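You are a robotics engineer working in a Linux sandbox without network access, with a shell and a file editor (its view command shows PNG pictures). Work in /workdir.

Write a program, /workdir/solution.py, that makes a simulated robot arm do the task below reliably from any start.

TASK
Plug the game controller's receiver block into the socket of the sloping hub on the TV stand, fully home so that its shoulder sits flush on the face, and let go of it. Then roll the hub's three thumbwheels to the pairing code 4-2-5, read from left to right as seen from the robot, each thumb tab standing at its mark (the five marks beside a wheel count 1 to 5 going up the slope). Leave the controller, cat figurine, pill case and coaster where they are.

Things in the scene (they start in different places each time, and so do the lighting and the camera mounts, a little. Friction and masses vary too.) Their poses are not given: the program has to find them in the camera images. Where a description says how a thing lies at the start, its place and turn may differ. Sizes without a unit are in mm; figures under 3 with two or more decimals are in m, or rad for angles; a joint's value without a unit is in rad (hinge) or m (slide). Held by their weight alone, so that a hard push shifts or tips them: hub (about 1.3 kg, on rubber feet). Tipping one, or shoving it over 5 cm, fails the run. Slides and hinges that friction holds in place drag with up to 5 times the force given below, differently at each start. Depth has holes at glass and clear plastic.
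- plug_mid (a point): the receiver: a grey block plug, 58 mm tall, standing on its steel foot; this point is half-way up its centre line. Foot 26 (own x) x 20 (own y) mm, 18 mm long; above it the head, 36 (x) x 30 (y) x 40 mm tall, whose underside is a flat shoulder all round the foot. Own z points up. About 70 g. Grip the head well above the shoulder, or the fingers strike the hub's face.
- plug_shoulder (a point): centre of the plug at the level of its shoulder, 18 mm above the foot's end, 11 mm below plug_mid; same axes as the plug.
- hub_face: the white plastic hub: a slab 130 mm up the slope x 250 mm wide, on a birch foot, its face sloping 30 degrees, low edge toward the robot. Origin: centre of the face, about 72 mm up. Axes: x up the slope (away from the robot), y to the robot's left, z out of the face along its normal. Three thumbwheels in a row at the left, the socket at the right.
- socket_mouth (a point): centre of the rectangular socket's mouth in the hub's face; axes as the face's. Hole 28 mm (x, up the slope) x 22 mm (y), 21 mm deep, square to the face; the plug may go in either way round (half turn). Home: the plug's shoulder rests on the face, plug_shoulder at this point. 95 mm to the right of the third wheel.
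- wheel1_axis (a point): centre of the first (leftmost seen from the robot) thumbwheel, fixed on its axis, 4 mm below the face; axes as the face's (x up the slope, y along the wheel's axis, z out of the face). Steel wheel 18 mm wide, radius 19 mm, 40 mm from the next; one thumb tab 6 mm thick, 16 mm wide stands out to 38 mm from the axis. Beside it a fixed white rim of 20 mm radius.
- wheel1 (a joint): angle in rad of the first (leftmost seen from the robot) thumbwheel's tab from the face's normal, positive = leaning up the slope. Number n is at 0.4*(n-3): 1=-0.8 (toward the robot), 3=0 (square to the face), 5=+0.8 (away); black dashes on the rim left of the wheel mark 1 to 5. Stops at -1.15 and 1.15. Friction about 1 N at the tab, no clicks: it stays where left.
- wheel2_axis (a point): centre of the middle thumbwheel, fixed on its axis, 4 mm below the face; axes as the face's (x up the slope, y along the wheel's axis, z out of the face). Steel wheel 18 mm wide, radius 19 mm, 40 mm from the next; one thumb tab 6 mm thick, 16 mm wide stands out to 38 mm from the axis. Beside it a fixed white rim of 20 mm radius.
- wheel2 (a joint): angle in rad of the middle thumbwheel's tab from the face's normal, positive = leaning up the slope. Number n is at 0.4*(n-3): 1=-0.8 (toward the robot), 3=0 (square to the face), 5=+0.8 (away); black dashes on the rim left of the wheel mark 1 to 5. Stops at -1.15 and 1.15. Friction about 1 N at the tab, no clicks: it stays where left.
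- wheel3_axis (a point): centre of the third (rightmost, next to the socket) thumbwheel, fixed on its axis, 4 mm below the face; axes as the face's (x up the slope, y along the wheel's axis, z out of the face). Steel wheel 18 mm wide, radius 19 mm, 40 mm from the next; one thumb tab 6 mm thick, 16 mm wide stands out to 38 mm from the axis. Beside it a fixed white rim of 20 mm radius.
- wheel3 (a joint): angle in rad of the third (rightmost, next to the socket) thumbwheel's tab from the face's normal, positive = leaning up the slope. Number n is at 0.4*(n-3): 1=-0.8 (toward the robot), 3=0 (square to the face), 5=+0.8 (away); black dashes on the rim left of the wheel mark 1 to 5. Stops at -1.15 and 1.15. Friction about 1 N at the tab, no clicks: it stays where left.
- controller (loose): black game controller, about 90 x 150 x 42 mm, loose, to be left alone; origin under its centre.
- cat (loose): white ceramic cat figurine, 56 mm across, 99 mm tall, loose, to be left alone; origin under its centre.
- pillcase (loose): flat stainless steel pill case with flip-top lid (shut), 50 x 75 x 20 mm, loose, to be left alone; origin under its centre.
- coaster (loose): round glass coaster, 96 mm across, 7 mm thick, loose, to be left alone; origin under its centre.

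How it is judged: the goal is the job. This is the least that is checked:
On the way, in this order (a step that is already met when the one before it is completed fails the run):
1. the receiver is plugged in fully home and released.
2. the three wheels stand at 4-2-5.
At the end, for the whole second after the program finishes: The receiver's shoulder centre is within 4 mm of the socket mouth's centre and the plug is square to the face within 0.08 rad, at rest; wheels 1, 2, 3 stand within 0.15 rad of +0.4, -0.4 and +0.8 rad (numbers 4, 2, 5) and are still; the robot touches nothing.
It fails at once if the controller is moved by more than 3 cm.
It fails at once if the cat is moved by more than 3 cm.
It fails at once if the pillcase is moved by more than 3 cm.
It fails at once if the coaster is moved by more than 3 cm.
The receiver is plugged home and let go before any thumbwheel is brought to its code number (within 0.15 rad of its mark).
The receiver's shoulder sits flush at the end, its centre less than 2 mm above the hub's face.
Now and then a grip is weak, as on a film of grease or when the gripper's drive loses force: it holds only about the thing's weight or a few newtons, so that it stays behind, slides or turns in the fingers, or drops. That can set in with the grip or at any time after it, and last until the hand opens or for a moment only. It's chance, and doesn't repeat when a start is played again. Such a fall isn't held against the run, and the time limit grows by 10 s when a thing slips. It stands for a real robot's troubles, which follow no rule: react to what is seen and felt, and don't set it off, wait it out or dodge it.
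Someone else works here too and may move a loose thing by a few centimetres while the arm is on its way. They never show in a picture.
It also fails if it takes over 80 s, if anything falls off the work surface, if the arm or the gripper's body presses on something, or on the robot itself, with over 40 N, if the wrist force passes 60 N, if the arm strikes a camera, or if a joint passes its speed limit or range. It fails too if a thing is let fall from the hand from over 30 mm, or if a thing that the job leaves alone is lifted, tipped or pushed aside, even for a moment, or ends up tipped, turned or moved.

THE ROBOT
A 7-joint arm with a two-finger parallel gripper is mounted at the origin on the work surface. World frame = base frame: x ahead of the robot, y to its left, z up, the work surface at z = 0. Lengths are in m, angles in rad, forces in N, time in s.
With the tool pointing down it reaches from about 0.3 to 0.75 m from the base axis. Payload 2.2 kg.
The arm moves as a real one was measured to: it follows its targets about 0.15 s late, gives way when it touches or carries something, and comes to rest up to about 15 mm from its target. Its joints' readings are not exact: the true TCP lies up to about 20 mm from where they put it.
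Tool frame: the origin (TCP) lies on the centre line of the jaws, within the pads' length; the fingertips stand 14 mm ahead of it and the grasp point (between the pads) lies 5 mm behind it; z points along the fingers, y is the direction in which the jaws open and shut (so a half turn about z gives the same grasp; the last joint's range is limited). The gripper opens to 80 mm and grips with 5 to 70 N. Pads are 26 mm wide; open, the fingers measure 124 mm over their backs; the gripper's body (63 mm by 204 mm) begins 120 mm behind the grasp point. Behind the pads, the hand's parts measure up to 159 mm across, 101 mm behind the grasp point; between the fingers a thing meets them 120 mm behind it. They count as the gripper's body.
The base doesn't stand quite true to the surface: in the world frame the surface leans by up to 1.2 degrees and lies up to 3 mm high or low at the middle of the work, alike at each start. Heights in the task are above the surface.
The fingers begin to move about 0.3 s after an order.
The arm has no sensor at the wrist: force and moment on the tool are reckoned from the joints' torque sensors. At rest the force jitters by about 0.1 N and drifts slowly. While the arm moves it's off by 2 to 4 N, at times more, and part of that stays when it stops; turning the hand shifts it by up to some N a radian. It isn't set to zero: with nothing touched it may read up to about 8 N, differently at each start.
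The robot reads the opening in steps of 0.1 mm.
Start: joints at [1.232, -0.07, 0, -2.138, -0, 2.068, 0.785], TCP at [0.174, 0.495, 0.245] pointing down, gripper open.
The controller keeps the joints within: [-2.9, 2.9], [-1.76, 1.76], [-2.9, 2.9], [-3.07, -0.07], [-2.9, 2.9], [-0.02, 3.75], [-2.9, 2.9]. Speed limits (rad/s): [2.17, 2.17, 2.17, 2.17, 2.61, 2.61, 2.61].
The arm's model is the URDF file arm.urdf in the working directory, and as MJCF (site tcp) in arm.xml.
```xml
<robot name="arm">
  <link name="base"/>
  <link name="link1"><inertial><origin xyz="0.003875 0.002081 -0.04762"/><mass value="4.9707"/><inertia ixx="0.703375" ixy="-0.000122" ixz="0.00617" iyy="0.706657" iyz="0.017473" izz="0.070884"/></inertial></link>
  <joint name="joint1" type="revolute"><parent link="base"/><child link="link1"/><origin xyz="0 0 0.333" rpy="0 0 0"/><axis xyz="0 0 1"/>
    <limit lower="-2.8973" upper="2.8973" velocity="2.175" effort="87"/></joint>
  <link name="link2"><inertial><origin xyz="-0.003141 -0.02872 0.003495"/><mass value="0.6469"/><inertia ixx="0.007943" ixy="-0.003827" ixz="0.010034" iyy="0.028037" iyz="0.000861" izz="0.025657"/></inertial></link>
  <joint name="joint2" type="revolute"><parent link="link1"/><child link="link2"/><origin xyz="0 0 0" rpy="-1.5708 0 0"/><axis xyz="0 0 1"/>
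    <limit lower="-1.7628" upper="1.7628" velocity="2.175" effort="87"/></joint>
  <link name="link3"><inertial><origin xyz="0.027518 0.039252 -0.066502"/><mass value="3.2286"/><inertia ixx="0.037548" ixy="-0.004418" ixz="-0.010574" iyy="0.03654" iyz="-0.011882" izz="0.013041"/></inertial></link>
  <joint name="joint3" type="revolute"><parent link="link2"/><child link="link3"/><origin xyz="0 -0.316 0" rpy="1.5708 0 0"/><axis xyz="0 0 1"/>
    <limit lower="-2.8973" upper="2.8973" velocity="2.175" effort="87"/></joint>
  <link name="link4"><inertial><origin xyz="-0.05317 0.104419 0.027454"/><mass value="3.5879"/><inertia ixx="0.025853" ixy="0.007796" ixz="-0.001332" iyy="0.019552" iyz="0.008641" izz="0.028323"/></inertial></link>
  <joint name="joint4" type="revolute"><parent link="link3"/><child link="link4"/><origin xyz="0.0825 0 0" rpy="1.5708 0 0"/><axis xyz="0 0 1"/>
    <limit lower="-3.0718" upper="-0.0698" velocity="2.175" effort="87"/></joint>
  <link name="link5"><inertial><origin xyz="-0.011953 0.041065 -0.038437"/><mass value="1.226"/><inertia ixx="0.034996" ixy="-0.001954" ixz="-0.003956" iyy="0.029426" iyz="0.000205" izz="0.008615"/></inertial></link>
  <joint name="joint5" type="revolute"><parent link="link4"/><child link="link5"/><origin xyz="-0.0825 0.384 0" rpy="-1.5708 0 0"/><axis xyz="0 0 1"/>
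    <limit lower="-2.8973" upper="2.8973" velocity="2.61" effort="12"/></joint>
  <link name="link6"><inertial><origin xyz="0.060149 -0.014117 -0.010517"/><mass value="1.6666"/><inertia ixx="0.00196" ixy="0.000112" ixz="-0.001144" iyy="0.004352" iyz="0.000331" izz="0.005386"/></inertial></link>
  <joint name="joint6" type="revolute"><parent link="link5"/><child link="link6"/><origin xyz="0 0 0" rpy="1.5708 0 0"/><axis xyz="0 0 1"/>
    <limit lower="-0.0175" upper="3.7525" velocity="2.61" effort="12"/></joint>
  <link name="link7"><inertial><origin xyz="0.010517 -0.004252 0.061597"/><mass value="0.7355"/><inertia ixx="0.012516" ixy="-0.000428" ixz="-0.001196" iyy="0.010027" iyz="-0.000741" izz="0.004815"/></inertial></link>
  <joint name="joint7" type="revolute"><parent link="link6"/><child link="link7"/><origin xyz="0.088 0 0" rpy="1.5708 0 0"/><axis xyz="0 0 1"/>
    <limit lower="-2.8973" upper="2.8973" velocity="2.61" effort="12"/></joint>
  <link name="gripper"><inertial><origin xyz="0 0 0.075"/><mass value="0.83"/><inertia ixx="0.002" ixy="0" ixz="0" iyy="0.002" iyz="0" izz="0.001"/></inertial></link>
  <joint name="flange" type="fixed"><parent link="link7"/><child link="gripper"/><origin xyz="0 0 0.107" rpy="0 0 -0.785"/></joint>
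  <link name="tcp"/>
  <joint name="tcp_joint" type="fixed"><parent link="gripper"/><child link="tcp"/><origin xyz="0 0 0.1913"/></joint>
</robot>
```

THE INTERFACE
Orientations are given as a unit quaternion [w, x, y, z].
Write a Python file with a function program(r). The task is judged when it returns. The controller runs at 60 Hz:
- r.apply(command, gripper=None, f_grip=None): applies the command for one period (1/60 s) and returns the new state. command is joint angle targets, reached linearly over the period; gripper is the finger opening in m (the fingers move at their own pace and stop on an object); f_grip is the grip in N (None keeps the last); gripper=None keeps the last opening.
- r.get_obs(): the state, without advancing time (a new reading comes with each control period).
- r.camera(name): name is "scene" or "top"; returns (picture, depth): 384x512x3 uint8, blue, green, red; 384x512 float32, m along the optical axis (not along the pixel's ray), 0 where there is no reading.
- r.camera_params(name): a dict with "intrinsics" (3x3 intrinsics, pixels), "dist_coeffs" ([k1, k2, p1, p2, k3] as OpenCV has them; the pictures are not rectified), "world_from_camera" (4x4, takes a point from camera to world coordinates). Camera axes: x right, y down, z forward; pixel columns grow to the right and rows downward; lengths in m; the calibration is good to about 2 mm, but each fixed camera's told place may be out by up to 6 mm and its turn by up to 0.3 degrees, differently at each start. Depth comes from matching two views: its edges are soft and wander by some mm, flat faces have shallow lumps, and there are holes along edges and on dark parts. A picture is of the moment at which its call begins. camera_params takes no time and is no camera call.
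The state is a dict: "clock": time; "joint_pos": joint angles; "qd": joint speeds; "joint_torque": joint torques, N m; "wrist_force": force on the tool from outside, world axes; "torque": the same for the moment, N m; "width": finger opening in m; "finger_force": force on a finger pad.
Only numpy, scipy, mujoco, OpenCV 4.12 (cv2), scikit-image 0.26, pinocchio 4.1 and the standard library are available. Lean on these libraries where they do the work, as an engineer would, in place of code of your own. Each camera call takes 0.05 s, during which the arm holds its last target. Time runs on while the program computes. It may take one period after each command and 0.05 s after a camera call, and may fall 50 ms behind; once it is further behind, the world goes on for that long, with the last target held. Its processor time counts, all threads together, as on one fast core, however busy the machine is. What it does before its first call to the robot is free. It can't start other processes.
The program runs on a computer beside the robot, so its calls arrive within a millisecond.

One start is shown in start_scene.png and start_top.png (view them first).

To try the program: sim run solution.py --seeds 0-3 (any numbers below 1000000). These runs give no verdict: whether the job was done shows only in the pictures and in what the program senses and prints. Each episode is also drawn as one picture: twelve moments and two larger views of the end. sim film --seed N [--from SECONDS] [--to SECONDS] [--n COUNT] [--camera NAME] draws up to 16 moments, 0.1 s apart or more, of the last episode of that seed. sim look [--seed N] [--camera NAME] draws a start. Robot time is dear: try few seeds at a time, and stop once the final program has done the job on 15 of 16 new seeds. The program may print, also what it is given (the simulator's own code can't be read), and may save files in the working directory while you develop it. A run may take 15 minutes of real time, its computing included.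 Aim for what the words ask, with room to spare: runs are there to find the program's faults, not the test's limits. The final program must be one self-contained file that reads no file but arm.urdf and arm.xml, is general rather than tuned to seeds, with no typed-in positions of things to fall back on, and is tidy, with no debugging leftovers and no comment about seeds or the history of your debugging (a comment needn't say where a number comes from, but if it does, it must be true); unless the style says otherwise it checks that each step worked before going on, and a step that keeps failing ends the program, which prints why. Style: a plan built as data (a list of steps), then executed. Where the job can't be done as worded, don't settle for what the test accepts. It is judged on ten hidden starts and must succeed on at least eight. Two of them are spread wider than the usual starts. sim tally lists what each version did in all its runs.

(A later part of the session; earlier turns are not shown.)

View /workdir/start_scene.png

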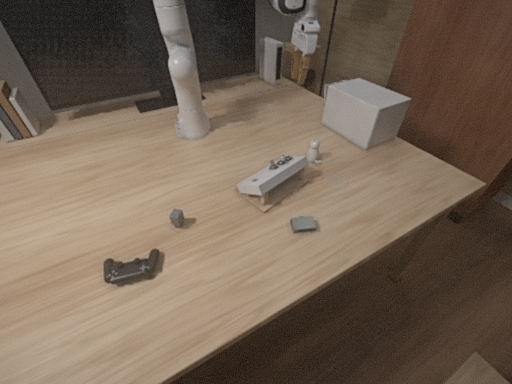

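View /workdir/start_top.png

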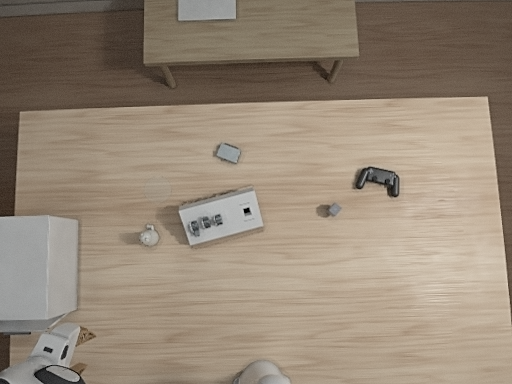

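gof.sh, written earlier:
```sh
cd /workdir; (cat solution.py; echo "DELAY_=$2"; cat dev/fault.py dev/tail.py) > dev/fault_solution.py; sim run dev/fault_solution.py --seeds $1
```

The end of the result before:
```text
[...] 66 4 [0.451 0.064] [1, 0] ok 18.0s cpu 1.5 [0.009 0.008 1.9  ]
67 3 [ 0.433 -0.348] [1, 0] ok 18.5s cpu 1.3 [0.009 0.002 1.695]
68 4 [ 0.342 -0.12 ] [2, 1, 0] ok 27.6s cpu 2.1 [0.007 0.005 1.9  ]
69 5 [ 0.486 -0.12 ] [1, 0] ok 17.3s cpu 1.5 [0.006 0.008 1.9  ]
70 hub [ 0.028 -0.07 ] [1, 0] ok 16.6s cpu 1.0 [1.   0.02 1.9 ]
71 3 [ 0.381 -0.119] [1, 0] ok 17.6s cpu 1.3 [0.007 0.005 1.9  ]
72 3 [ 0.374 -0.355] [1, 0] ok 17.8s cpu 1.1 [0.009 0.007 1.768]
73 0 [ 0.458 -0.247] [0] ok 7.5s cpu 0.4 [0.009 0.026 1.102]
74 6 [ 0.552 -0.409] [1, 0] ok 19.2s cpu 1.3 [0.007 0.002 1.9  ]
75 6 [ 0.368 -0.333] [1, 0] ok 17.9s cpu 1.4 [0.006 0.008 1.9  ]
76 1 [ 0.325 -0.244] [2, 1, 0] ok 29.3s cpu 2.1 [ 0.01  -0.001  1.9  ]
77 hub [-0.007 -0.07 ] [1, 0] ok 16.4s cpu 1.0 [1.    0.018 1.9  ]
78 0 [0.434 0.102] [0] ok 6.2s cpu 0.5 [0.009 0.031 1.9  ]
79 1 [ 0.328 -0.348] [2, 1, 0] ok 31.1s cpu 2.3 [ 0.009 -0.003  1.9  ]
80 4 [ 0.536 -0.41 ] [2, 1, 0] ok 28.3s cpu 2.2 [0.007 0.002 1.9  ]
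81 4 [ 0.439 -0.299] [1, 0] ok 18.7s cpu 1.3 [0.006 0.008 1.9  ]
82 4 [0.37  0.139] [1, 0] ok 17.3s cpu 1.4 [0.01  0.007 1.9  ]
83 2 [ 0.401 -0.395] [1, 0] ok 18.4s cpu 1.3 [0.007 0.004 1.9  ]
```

```bash
cd /workdir; bash dev/gof.sh 7 0.4; bash dev/gof.sh 8 1.6; bash dev/gof.sh 9 2.1
```

```text
seed 7: ran (20.42 s, 1.33 s of it while the program computed)
  peaks (forces smoothed over 0.04 s; joint_speed as a share of its limit): {'wrist_N': 3.1, 'joint_speed': 0.56}
  printed:
      0.8 s  survey: hub at [ 0.601  0.042 -0.163], tabs at -0.26, +0.50, -0.57
      3.3 s  locate plug: on the table at [ 0.401 -0.38   0.013]
      5.5 s  take plug: failed: the fingers cannot be made out in the pictures
      7.8 s  locate plug: on the table at [ 0.401 -0.38   0.014]
      9.9 s  take plug: failed: the fingers cannot be made out in the pictures
     12.2 s  locate plug: on the table at [ 0.401 -0.38   0.014]
     14.4 s  take plug: failed: the fingers cannot be made out in the pictures
     16.8 s  locate plug: on the table at [ 0.401 -0.379  0.014]
     19.0 s  take plug: failed: the fingers cannot be made out in the pictures
    Giving up: 'take plug' failed 4 times.
    rec 9570
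seed 7 drawn, picture: /workdir/pics/film_20_7.png
1 run
seed 8: stopped at 80.00 s: out of time (80.0 s, 1.48 s of it while the program computed)
  peaks (forces smoothed over 0.04 s; joint_speed as a share of its limit): {'wrist_N': 13.96, 'joint_speed': 0.74}; upsets: ['plug was moved 16 mm at 4.2 s']
  printed:
      0.8 s  survey: hub at [0.523 0.18  0.17 ], tabs at -0.78, +0.24, -0.64
      3.2 s  locate plug: on the table at [ 0.477 -0.402  0.017]
      5.3 s  take plug: failed: the plug has been moved
      7.5 s  locate plug: on the table at [ 0.483 -0.388  0.017]
     12.3 s  take plug: fingers at 27.9 mm
     15.4 s  present plug: failed: the plug has slipped out of the fingers
     17.3 s  locate plug: on the table at [0.547 0.011 0.015]
     47.5 s  take plug: fingers at 27.9 mm
     49.9 s  present plug: it has slid -0, -0 mm and turned -0.01 rad in the fingers
     61.9 s  insert plug: 16.8 mm deep after 3.7 turns of searching
     63.5 s  release plug: done
     65.0 s  seat plug: shoulder +1.0 mm off the face, tilt 0.018 rad
     71.6 s  roll wheel 3: the tab was felt at its mark
     77.4 s  roll wheel 2: the tab was felt at its mark
    rec 4820
seed 8 drawn, picture: /workdir/pics/film_21_8.png
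1 run
seed 9: ran (43.46 s, 1.57 s of it while the program computed)
  peaks (forces smoothed over 0.04 s; joint_speed as a share of its limit): {'wrist_N': 11.6, 'joint_speed': 0.57}; upsets: ['plug was moved 22 mm at 3.9 s']
  printed:
      0.7 s  survey: hub at [0.61  0.087 0.162], tabs at -0.84, +0.38, -0.38
      2.9 s  locate plug: on the table at [ 0.494 -0.183  0.017]
      5.2 s  take plug: failed: the plug has been moved
      7.2 s  locate plug: on the table at [ 0.474 -0.194  0.017]
     12.2 s  take plug: fingers at 27.9 mm
     14.7 s  present plug: it has slid +1, -2 mm and turned +0.01 rad in the fingers
     19.3 s  insert plug: 16.2 mm deep after 0.0 turns of searching
     20.9 s  release plug: done
     22.3 s  seat plug: shoulder +0.7 mm off the face, tilt 0.006 rad
     28.4 s  roll wheel 3: the tab was felt at its mark
     34.5 s  roll wheel 2: the tab was felt at its mark
     40.6 s  roll wheel 1: the tab was felt at its mark
     42.1 s  inspect: tabs at +0.46, -0.30, +0.80
    The plug is home and the code is set.
    rec 3305
seed 9 drawn, picture: /workdir/pics/film_22_9.png
1 run
```

```bash
cd /workdir; python dev/s5.py 9570:0 9570:1 9570:2 4820:-7 4820:-6 4820:-5 4820:-4 4820:-3 4820:-2; python dev/s1.py 4820 | cut -c1-230;  python dev/s3.py 4820 50 62 15
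```

View /workdir/dev/a.png

```text
9570:0 none
9570:1 3.1167 table [ 0.4  -0.38  0.01] z [ 0. -0.  1.] y [-0.99  0.17  0.  ] [[40.0, 56.0], [40.0, 56.0], [40.0, 56.0], [41.0, 56.0], [29.0, 57.0], [26.0, 53.0], [21.0, 48.0], [23.0, 48.0]]
9570:2 none
4820:-7 17.05 table [0.55 0.01 0.01] z [-0.36  0.93  0.01] y [-0.01  0.   -1.  ] [[41.0, 75.0], [41.0, 75.0], [32.0, 65.0], [28.0, 58.0], [32.0, 69.0], [29.0, 66.0], [22.0, 61.0], [21.0, 58.0]]
4820:-6 19.7583 table [0.55 0.01 0.01] z [-0.34  0.94  0.01] y [-0.01  0.   -1.  ] [[38.0, 58.0], [38.0, 58.0], [24.0, 48.0]]
4820:-5 31.2083 table [ 0.54 -0.07  0.01] z [-0.02  1.    0.  ] y [-0.01  0.   -1.  ] [[69.0, 113.0], [68.0, 111.0], [39.0, 73.0]]
4820:-4 44.7 table [ 0.54 -0.06  0.02] z [ 0.01 -0.    1.  ] y [0.04 1.   0.  ] [[41.0, 57.0], [41.0, 57.0], [24.0, 39.0]]
4820:-3 49.7667 hand [0.51 0.09 0.11] z [-0.48 -0.09  0.87] y [-0.17  0.99  0.01] [[66.0, 87.0], [66.0, 87.0], [32.0, 48.0], [32.0, 48.0], [31.0, 50.0], [31.0, 48.0], [31.0, 46.0], [32.0, 48.0]]
4820:-2 61.8083 hand [0.53 0.09 0.07] z [-0.48 -0.09  0.87] y [-0.17  0.99  0.01] [[67.0, 82.0], [67.0, 82.0], [25.0, 30.0], [25.0, 30.0], [26.0, 31.0], [26.0, 31.0], [15.0, 21.0], [19.0, 25.0]]
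0 0.3 hand innov [0. 0. 0. 0. 0. 0.] hub [523.19 179.7  170.16] [('plug', [44.0, 63.0]), ('plug', [43.0, 64.0]), ('plug', [29.0, 59.0]), ('plug', [33.0, 55.0]), ('plug', [19.0, 61.0]), ('plug', [19.0, 61.0])]
1 3.0 hand innov [ -6.74   1.08 -11.87  -6.57  25.31  14.1 ] hub [ 0.23  1.61 -0.17] [('plug', [44.0, 63.0]), ('plug', [45.0, 64.0]), ('plug', [30.0, 60.0]), ('plug', [36.0, 56.0]), ('plug', [27.0, 60.0]), ('plug', [29.0, 58.0])]
     plug table [ 476.37 -402.     17.97] [  -2.53   -3.1    -0.03   -0.01   -0.36 -263.89]
2 5.3 hand innov [ 1.23  4.64  1.57  6.83 -0.9   3.89] hub [-1.55  1.32 -0.38] [('hand', [35.0, 45.0]), ('hand', [35.0, 49.0]), ('plug', [8.0, 43.0])]
3 7.4 hand innov [-0.25 -1.4  -0.32  0.08  0.83 -0.01] hub [-0.2   0.22  0.01] [('plug', [42.0, 62.0]), ('plug', [41.0, 62.0]), ('plug', [20.0, 61.0]), ('plug', [26.0, 55.0]), ('plug', [31.0, 62.0]), ('plug', [39.0, 63.0])]
     plug table [ 482.78 -387.53   17.95] [  -3.32    0.23   -0.05   -0.04   -0.17 -263.59]
4 9.6 hand innov [0.45 1.83 0.5  1.47 0.09 1.11] hub [-0.33  0.31 -0.11] [('hand', [31.0, 39.0]), ('hand', [33.0, 41.0]), ('plug', [25.0, 41.0])]
     plug table [ 482.81 -387.38   17.93] [  -3.29    0.38   -0.07    0.18   -0.19 -262.87]
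5 17.1 hand innov [ 1.48 -1.11  0.04 -1.62 -2.73  2.81] hub [-1.27 -1.56  0.72] [('plug', [32.0, 65.0]), ('plug', [28.0, 58.0]), ('plug', [32.0, 69.0]), ('plug', [29.0, 66.0]), ('plug', [22.0, 61.0]), ('plug', [21.0, 58.0])]
     plug table [546.87  11.32  15.  ] [-1.54  7.   -0.   -0.03 -0.16 54.64]
6 19.8 hand innov [-0.4  -1.87 -0.32 -3.18  0.86 -0.79] hub [-0.25  0.17 -0.1 ] [('hand', [38.0, 58.0]), ('hand', [38.0, 58.0]), ('plug', [24.0, 48.0])]
     plug table [546.8   10.94  14.95] [-1.61  6.62 -0.05 -0.06 -0.2  32.73]
7 31.2 hand innov [-2.3   2.51 -1.49  3.57  1.96  2.37] hub [0.27 0.02 0.24] [('hand', [69.0, 113.0]), ('hand', [68.0, 111.0]), ('plug', [39.0, 73.0])]
     plug table [539.   -74.82  15.04] [ 1.7  -0.91  0.04 -0.16 -0.24 18.52]
8 44.7 hand innov [ 0.82 -0.04  0.03  0.82 -0.11  0.36] hub [-0.17  0.14  0.17] [('hand', [41.0, 57.0]), ('hand', [41.0, 57.0]), ('plug', [24.0, 39.0])]
     plug table [539.87 -55.44  17.97] [  2.57  -1.53  -0.03   0.05   0.16 -35.61]
9 49.8 hand innov [-0.28 -0.13 -0.06  0.1   0.07 -0.26] hub [0.07 0.22 0.52] [('plug', [32.0, 48.0]), ('plug', [32.0, 48.0]), ('plug', [31.0, 50.0]), ('plug', [31.0, 48.0]), ('plug', [31.0, 46.0]), ('plug', [32.0, 48.0])]
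     plug hand [ 4.66  0.01 26.29] [ 0.23  0.01 -0.36  0.14 -5.71  0.07]
10 61.8 hand innov [ 0.43 -0.53 -0.58  0.03  0.51 -0.63] hub [ 0.44 -2.54  1.84] [('plug', [25.0, 30.0]), ('plug', [25.0, 30.0]), ('plug', [26.0, 31.0]), ('plug', [26.0, 31.0]), ('plug', [15.0, 21.0]), ('plug', [19.0, 25.0])]
     plug hand [ 5.43  0.04 25.93] [ 0.73  0.03 -0.31  0.1  -5.82  0.12]
11 64.8 hand innov [-0.29  0.44  0.29 -0.07  0.08  0.17] hub [ 0.09 -0.45 -1.8 ] [('hand', [47.0, 61.0]), ('hand', [47.0, 61.0]), ('plug', [51.0, 61.0]), ('plug', [50.0, 60.0]), ('plug', [49.0, 61.0]), ('plug', [50.0, 60.0])]
     plug hub [ -0.92 -85.96   1.04] [ -0.92  -0.96   1.04  12.53 -12.94  -8.9 ]
50.21   [ -1.  -85.6  71.9] err [-0.9 -0.5 -0.  -0.4  1.4 -0.3] F [-1.9  6.   0.7] w 27.9 45.0
50.46   [ -0.7 -85.7  61.2] err [-0.7 -0.7  0.6 -1.  -0.7 -0.7] F [-1.9  4.2  1.3] w 27.9 45.0
50.71   [  0.9 -85.5  57.7] err [ 1.  -0.5  0.  -1.  -1.8 -0.5] F [-1.4  5.5  0.5] w 27.9 45.0
50.96   [  1.4 -85.3  57.8] err [ 1.4 -0.4  0.1 -0.8 -2.5 -0.3] F [-3.   5.1  0.4] w 27.9 45.0
51.21 S [  0.2 -85.4  56.9] err [ 0.3 -0.4 -0.3 -0.8  0.2 -0.6] F [-1.9  4.5  0.2] w 27.9 45.0
51.46 S [ -1.6 -85.3  54.2] err [-1.6 -0.3 -0.4 -0.7  2.6 -0.9] F [-2.   5.2  0.7] w 27.9 45.0
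51.71 S [ -0.5 -85.2  52. ] err [-0.5 -0.2  0.2 -0.7  0.5 -1.1] F [-1.7  5.9  0.4] w 27.9 45.0
51.96 S [ -0.4 -85.1  48.4] err [-0.3 -0.1 -0.3 -0.6  0.5 -1.1] F [-1.3  5.5  1. ] w 27.9 45.0
52.21 S [ -0.1 -85.1  46. ] err [-0.1 -0.1 -0.1 -0.6  0.2 -1.5] F [-1.5  4.   0.8] w 27.9 45.0
52.46 S [ -0.1 -85.1  45.5] err [-0.  -0.1  1.8 -0.6  0.1 -1.1] F [-3.5  4.4  4.9] w 27.9 45.0
52.71 S [ -0.1 -85.1  45.4] err [-0.2 -0.1  2.9 -0.5  0.1 -1. ] F [-3.4  3.9  6.9] w 27.9 45.0
52.96 S [ -0.1 -85.   45.4] err [-0.1 -0.3  3.1 -0.4  0.  -0.9] F [-3.1  3.8  7. ] w 27.9 45.0
53.21 S [ -0.2 -85.   45.4] err [ 0.3 -0.3  3.1 -0.1  0.1 -0.7] F [-2.5  4.1  6.5] w 27.9 45.0
53.46 S [ -0.2 -85.1  45.3] err [0.5 0.1 3.1 1.1 0.2 0.8] F [-2.5  4.3  6. ] w 27.9 45.0
53.71 S [ -0.1 -85.2  45.4] err [0.1 0.7 3.3 1.1 0.1 0.8] F [-2.5  4.3  6.1] w 27.9 45.0
53.96 S [  0.2 -85.1  45.4] err [-0.6  0.6  3.5  1.1 -0.5  0.8] F [-4.5  4.4  7.5] w 27.9 45.0
54.21 S [  1.3 -84.2  45.6] err [ 0.   0.4  3.7  2.  -2.   2.4] F [-3.4  2.2  8.7] w 27.9 45.0
54.46 S [  1.2 -83.9  45.6] err [ 0.8 -0.4  3.7  1.  -1.9  1.5] F [-2.7  2.3  7.1] w 27.9 45.0
54.71 S [  1.  -83.8  45.5] err [ 2.2 -0.2  3.6  0.4 -2.8  0.5] F [-2.7  2.8  7.8] w 27.9 45.0
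54.96 S [  0.7 -84.   45.4] err [ 2.7  1.2  3.5  0.3 -4.7  0.3] F [-2.5  4.8  9.8] w 27.9 45.0
55.21 S [  1.  -84.4  45.4] err [ 2.   2.6  3.5  0.8 -5.1 -1.3] F [-2.8  6.6  9.8] w 27.9 45.0
55.46 S [  1.5 -85.6  45.6] err [ 0.3  1.4  3.7  0.6 -1.8 -0.5] F [-3.6  6.6  7.3] w 27.9 45.0
55.71 S [  1.6 -85.6  45.5] err [-0.9 -0.5  3.6  0.6  0.  -0.4] F [-4.4  4.9  9.4] w 27.9 45.0
55.96 S [  1.5 -85.1  45.5] err [-0.2 -2.3  3.6 -1.   0.2  1.1] F [-2.2  2.8  8.9] w 27.9 45.0
56.21 S [  0.7 -83.8  45.3] err [ 1.3 -1.7  3.5 -1.1  0.5  0.3] F [-0.3  3.4  9.8] w 27.9 45.0
56.46 S [  0.  -83.9  45. ] err [ 2.7 -0.5  3.2 -1.1 -4.5  0.2] F [-0.8  3.3 13. ] w 27.9 45.0
56.71 S [ -0.5 -84.1  45. ] err [ 2.7  1.6  2.7 -0.2 -5.3 -2.3] F [0.6 6.6 9.2] w 27.9 45.0
56.96 S [ -0.6 -85.2  45.1] err [ 1.4  2.6  2.6  1.7 -3.9  0.1] F [-0.7  7.5  9.7] w 27.9 45.0
57.21 S [ -0.5 -85.9  45.3] err [-0.9  2.7  2.8  1.9  1.1  0.4] F [-1.4  7.4  3.6] w 27.9 45.0
57.46 S [ -0.3 -85.8  45.2] err [-3.   1.8  3.2  2.   3.4  0.4] F [-2.7  6.6  5.8] w 27.9 45.0
57.71 S [ -0.2 -85.7  45.2] err [-4.  -0.2  4.   1.7  3.2  2.5] F [-3.9  5.8  7.8] w 27.9 45.0
57.96 S [  0.2 -85.3  45.2] err [-3.3 -2.3  4.2 -1.3  2.8  0.9] F [-6.3  4.3  8.3] w 27.9 45.0
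58.21 S [  0.3 -84.8  45.3] err [-1.5 -3.5  4.2 -2.9  2.6 -0.5] F [-3.3  2.1  8.6] w 27.9 45.0
58.46 S [  0.3 -83.   45.3] err [ 0.9 -2.2  4.2 -2.   2.6 -0.9] F [-3.   1.9 10.2] w 27.9 45.0
58.71 S [ -0.1 -83.1  45.1] err [ 2.8 -1.3  4.1 -2.   0.6 -1. ] F [-2.   1.8 12.2] w 27.9 45.0
58.96 S [ -0.5 -83.2  45. ] err [ 3.8  0.6  3.8 -1.2 -5.9 -2.4] F [ 1.4  4.3 10.9] w 27.9 45.0
59.21 S [ -0.8 -83.7  45. ] err [ 3.7  2.5  3.2  1.7 -6.5 -0.1] F [0.7 6.8 9.2] w 27.9 45.0
59.46 S [ -1.5 -86.   44.9] err [ 1.8  2.4  3.   1.9 -4.1  0.6] F [0.2 9.5 2.9] w 27.9 45.0
59.71 S [ -3.4 -85.9  42.1] err [-1.8  3.6  0.6  2.6  3.5  0.7] F [1.4 9.4 3.2] w 27.9 45.0
59.96 S [ -3.4 -86.   41.3] err [-1.7  3.5  1.6  2.6  4.2  0.9] F [ 0.6 11.3  3.7] w 27.9 45.0
60.21 S [ -3.2 -86.   39.6] err [-1.6  3.5  1.6  2.6  3.7  1.4] F [ 0.  13.1  4.2] w 27.9 45.0
60.46 S [ -3.3 -88.   37.6] err [-0.1 -1.7  1.4  0.5  1.5  0.4] F [ 0.2 11.   1.9] w 27.9 45.0
60.71 S [ -3.3 -88.6  33.5] err [-0.1 -2.3  1.1 -0.3  0.2 -0.1] F [-1.5  7.8  1.9] w 27.9 45.0
60.96 S [ -3.2 -88.5  29.1] err [-0.1 -2.2  1.1 -0.3  0.5  0.2] F [0.5 7.1 3.1] w 27.9 45.0
61.21 S [ -2.8 -88.4  27.9] err [ 0.4 -2.1  4.4 -0.3 -0.4  0.3] F [-0.4  8.6  9.4] w 27.9 45.0
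61.46 S [ -2.7 -88.5  28. ] err [ 0.5 -2.1  6.6 -0.3 -0.6  0.2] F [-0.6 10.5  6.5] w 27.9 45.0
```

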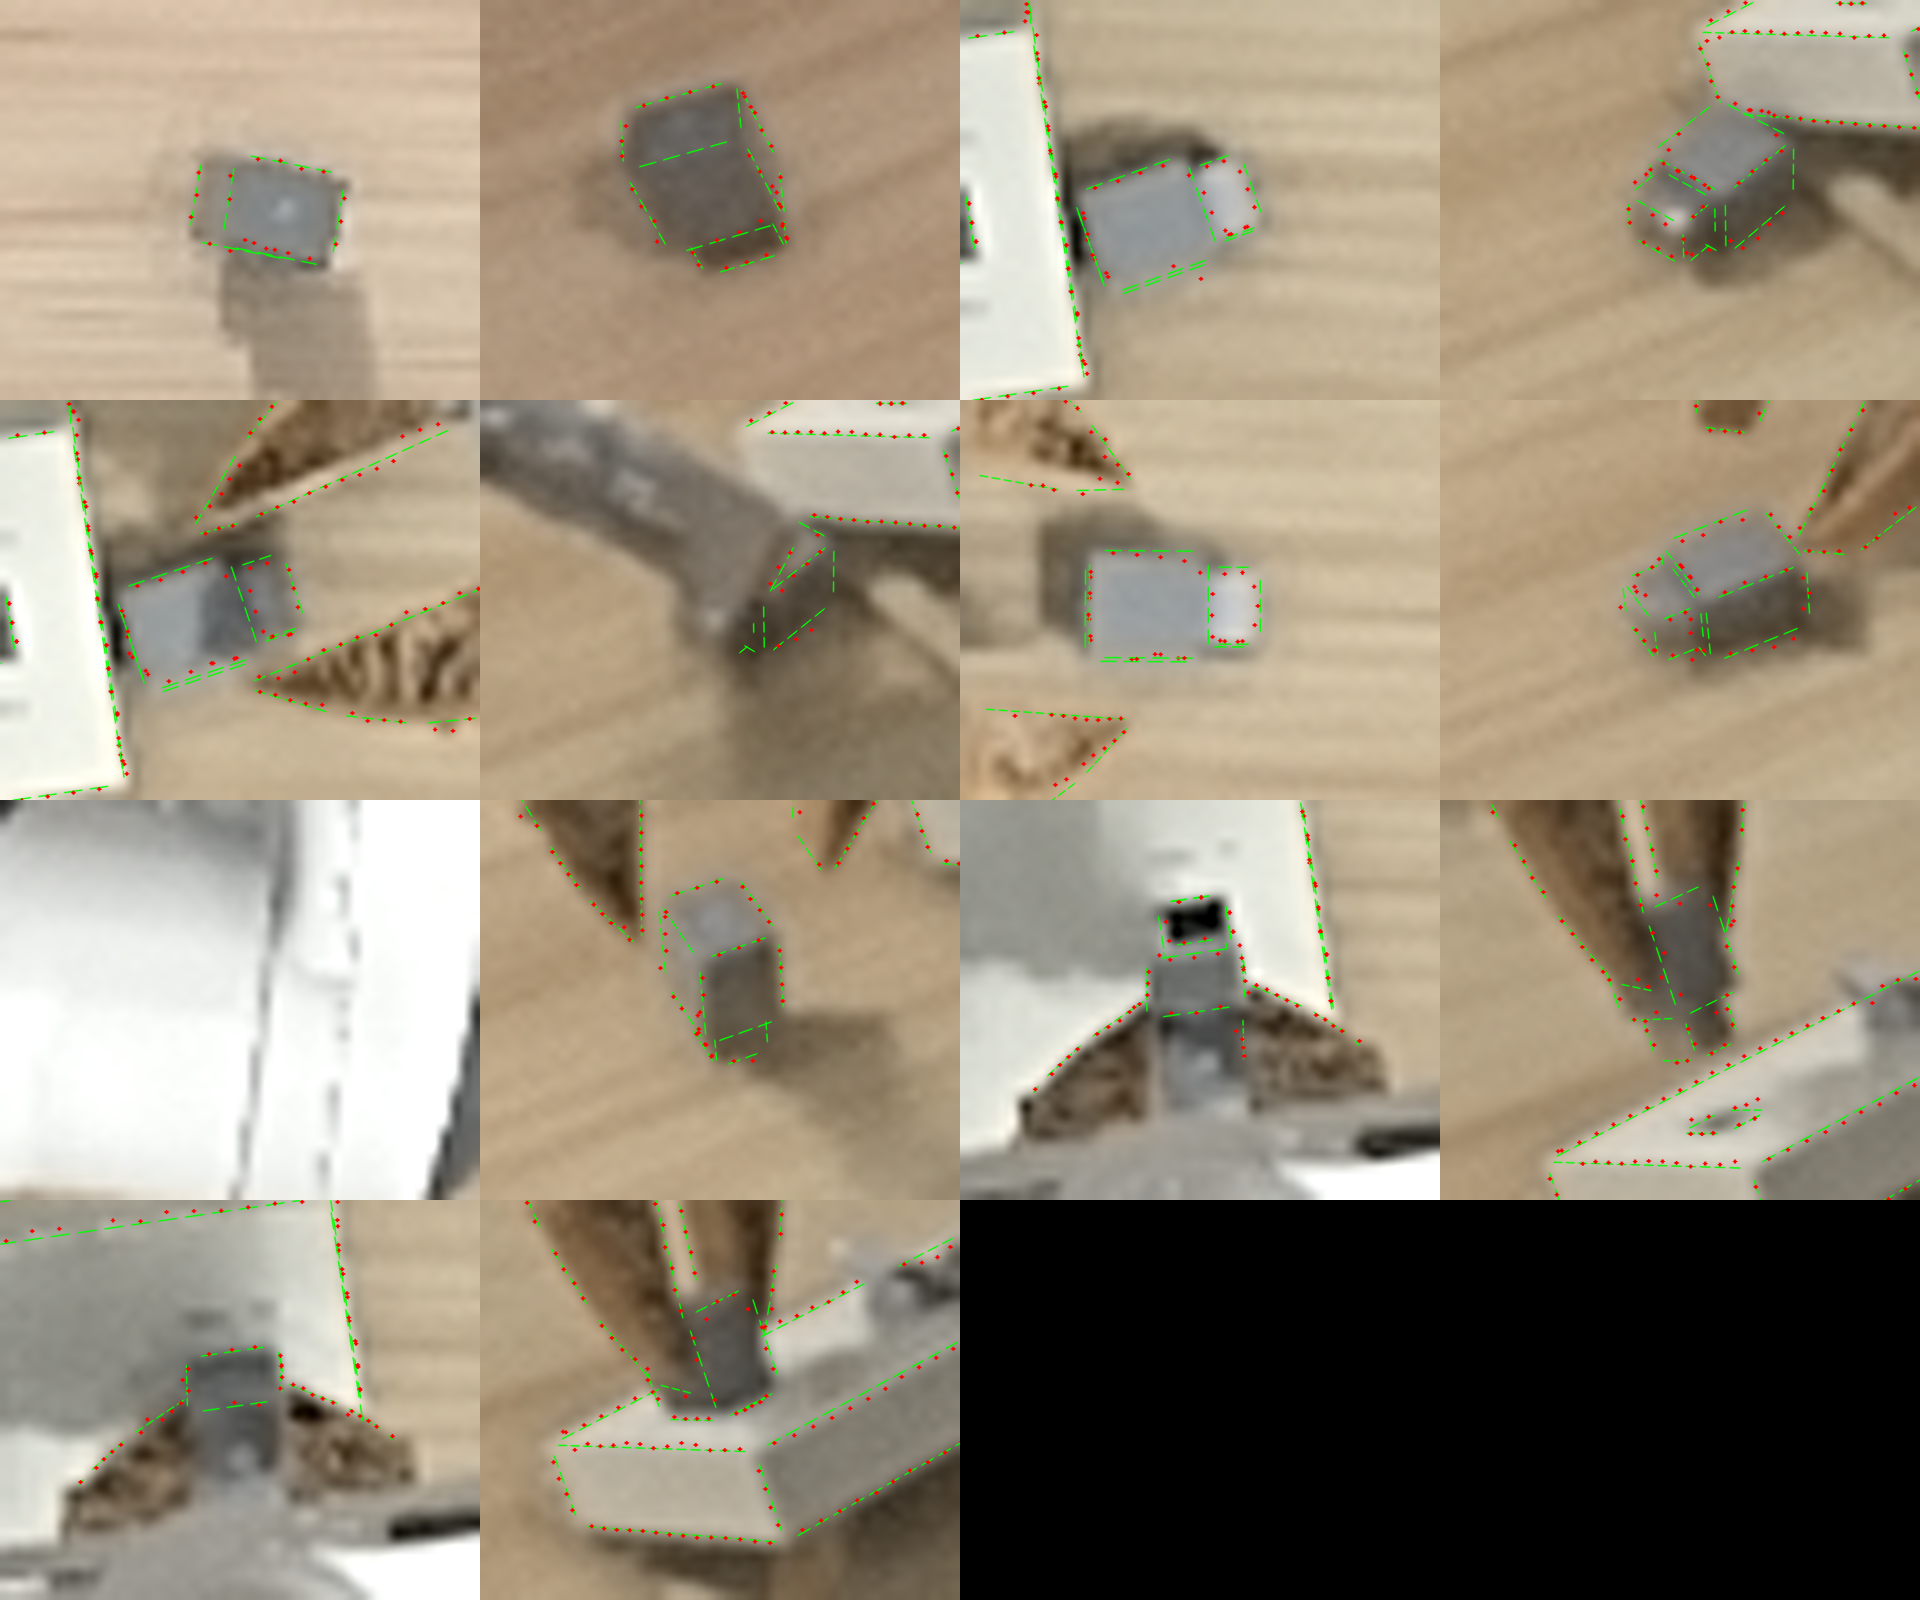

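```bash
cd /workdir; python dev/s1.py 9570 1 2 | cut -c1-250 | head -5; cat > dev/s6.py <<'E'
from rp import *
import collections
R=collections.defaultdict(list)
for k in (1,2783,2902,3985,9968,4820,3305):
    L=load(k);b=at(L,-1,'after');o=collections.defaultdict(list)
    for n in CAMERAS:
      for body in('hub','plug'):
        v=Edges(b,n,body);v.measure(1.5);r=v.residual(b.x);T=b.in_camera(n,body,b.x)
        sens=np.array([np.sum((v.camera.project(carry(T,v.points+e*1e-3))-v.pixels(b.x))*v.normals,1) for e in np.eye(3)]).T
        lim={'hub':[(-65,65,-14,14),(-125,125,-96,-74),(-34,0)],'plug':[(-18,18),(-15,15),(0,40)]}[body]
        for p,ri,w,s in zip(v.points*1e3,r,v.weight,sens):
            key=tuple(int(round(c)) if min(abs(c-np.array(l)))<.05 else None for c,l in zip(p,lim))
            ax=max([i for i in range(3) if key[i] is not None],key=lambda i:abs(s[i]))
            if w>.6 and abs(ri)<1:o[(n,body,key,ax)].append(ri/s[ax])
    for kk,x in o.items():
        if len(x)>=3:R[kk].append(np.median(x))
for kk in sorted(R,key=str):
    if len(R[kk])>2:print(kk,'%.2f'%np.mean(R[kk]),np.array(R[kk]))
E
python dev/s6.py
```

View /workdir/dev/a.png

```text
0 0.3 hand innov [0. 0. 0. 0. 0. 0.] hub [ 600.63   42.12 -163.28] [('plug', [43.0, 56.0]), ('plug', [43.0, 56.0]), ('plug', [29.0, 58.0]), ('plug', [27.0, 54.0]), ('plug', [22.0, 48.0]), ('plug', [22.0, 48.0])]
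1 3.1 hand innov [-6.06  1.01  3.66 -2.22 -0.91  2.66] hub [10.58 -1.37 -0.84] [('plug', [40.0, 56.0]), ('plug', [41.0, 56.0]), ('plug', [29.0, 57.0]), ('plug', [26.0, 53.0]), ('plug', [21.0, 48.0]), ('plug', [23.0, 48.0])]
     plug table [ 400.55 -380.     18.07] [ -1.    -1.31   0.07   0.07   0.19 141.7 ]
2 5.5 hand innov [ 1.06 -0.18 -0.52  0.    0.    0.  ] hub [0. 0. 0.] [('hand', [19.0, 55.0]), ('hand', [19.0, 53.0]), ('hand', [17.0, 55.0]), ('hand', [19.0, 59.0])]
3 7.6 hand innov [-1.45  0.62 -0.12 -1.84 -0.61  3.25] hub [ 0.85  0.19 -0.42] [('plug', [42.0, 57.0]), ('plug', [42.0, 57.0]), ('plug', [28.0, 56.0]), ('plug', [26.0, 53.0]), ('plug', [21.0, 47.0]), ('plug', [22.0, 48.0])]
('scene', 'hub', (-65, -125, None), 1) -0.34 [-1.25  0.51 -0.29]
('scene', 'hub', (-65, None, 0), 2) 0.20 [ 1.25  0.64 -1.6   0.51  0.63  0.86 -0.9 ]
('scene', 'hub', (14, None, 0), 2) 0.18 [ 0.3   0.12 -0.23  0.54]
('scene', 'hub', (65, 125, None), 1) -0.64 [-0.53 -0.52 -0.76 -0.73]
('scene', 'hub', (65, None, -34), 2) 0.34 [0.11 0.28 0.4  0.39 0.54 0.13 0.54]
('scene', 'hub', (65, None, 0), 2) -0.75 [-0.16 -0.67 -0.06 -0.8  -1.44 -1.48 -0.66]
('scene', 'hub', (None, -125, -34), 2) 0.05 [ 0.39 -0.09 -0.15]
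('scene', 'hub', (None, -125, 0), 2) 0.96 [0.76 1.49 0.61]
('scene', 'hub', (None, 125, 0), 2) 0.52 [ 0.57  1.21  1.53  0.79  1.18 -0.48 -1.15]
('scene', 'plug', (-18, -15, None), 1) 0.45 [0.11 0.24 0.9  0.69 0.09 0.65]
('scene', 'plug', (-18, None, 40), 2) -0.99 [-0.44 -1.89 -1.06 -0.56]
('scene', 'plug', (18, -15, None), 1) -0.31 [-0.23 -1.3  -1.61  0.2   1.38]
('scene', 'plug', (18, 15, None), 1) -1.11 [-0.36 -0.78 -1.91 -0.74 -1.12 -1.29 -1.6 ]
('scene', 'plug', (18, None, 0), 2) 0.01 [-0.09 -0.57  0.02  0.28 -0.01  0.21  0.25]
('scene', 'plug', (18, None, 40), 2) -0.27 [ 0.24  0.18 -0.08 -0.25 -1.43]
('scene', 'plug', (None, -15, 0), 2) 0.90 [ 0.31 -0.07  2.46]
('top', 'hub', (-65, None, 0), 0) 0.03 [ 0.23 -0.06  0.55 -0.11 -0.23 -1.    0.83]
('top', 'hub', (65, None, -34), 0) 0.09 [ 0.39  0.11  0.44  0.36  0.75 -0.02 -1.38]
('top', 'hub', (65, None, 0), 0) 0.07 [-0.24  0.14 -0.28 -0.1  -0.07  0.89  0.17]
('top', 'hub', (None, -125, -34), 1) 0.08 [ 0.33 -0.07 -0.03]
('top', 'hub', (None, -125, 0), 1) -0.28 [-0.07 -0.13 -0.61  0.05 -0.55 -0.54 -0.13]
('top', 'hub', (None, 125, 0), 1) 0.15 [ 0.19 -0.09  0.05  0.05  0.5   0.32  0.07]
('top', 'plug', (-18, -15, None), 1) -0.21 [-0.14 -0.4  -0.09]
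('top', 'plug', (-18, 15, None), 1) -0.55 [-2.   -0.48  1.13 -0.87]
('top', 'plug', (-18, None, 40), 0) 0.38 [-0.38  0.69  0.31  1.05  0.56  0.03]
('top', 'plug', (18, -15, None), 1) -0.00 [-0.8   0.64 -0.49 -0.11  0.75]
('top', 'plug', (18, 15, None), 1) 0.09 [ 0.42  0.44 -0.12 -0.46  1.18 -0.57 -0.3 ]
('top', 'plug', (18, None, 0), 0) -0.53 [-0.98 -0.64 -0.33  0.01 -0.55 -0.95 -0.24]
('top', 'plug', (None, -15, 0), 1) 0.35 [-0.04  0.77  0.33]
('top', 'plug', (None, -15, 40), 1) -1.08 [-0.86 -1.43 -2.   -0.22 -0.46 -0.51 -2.06]
('top', 'plug', (None, 15, 0), 1) -0.55 [-0.16 -1.03  0.04 -1.07]
('top', 'plug', (None, 15, 40), 1) 0.14 [ 0.76 -0.23 -0.71  0.85  0.72  0.2  -0.58]
```

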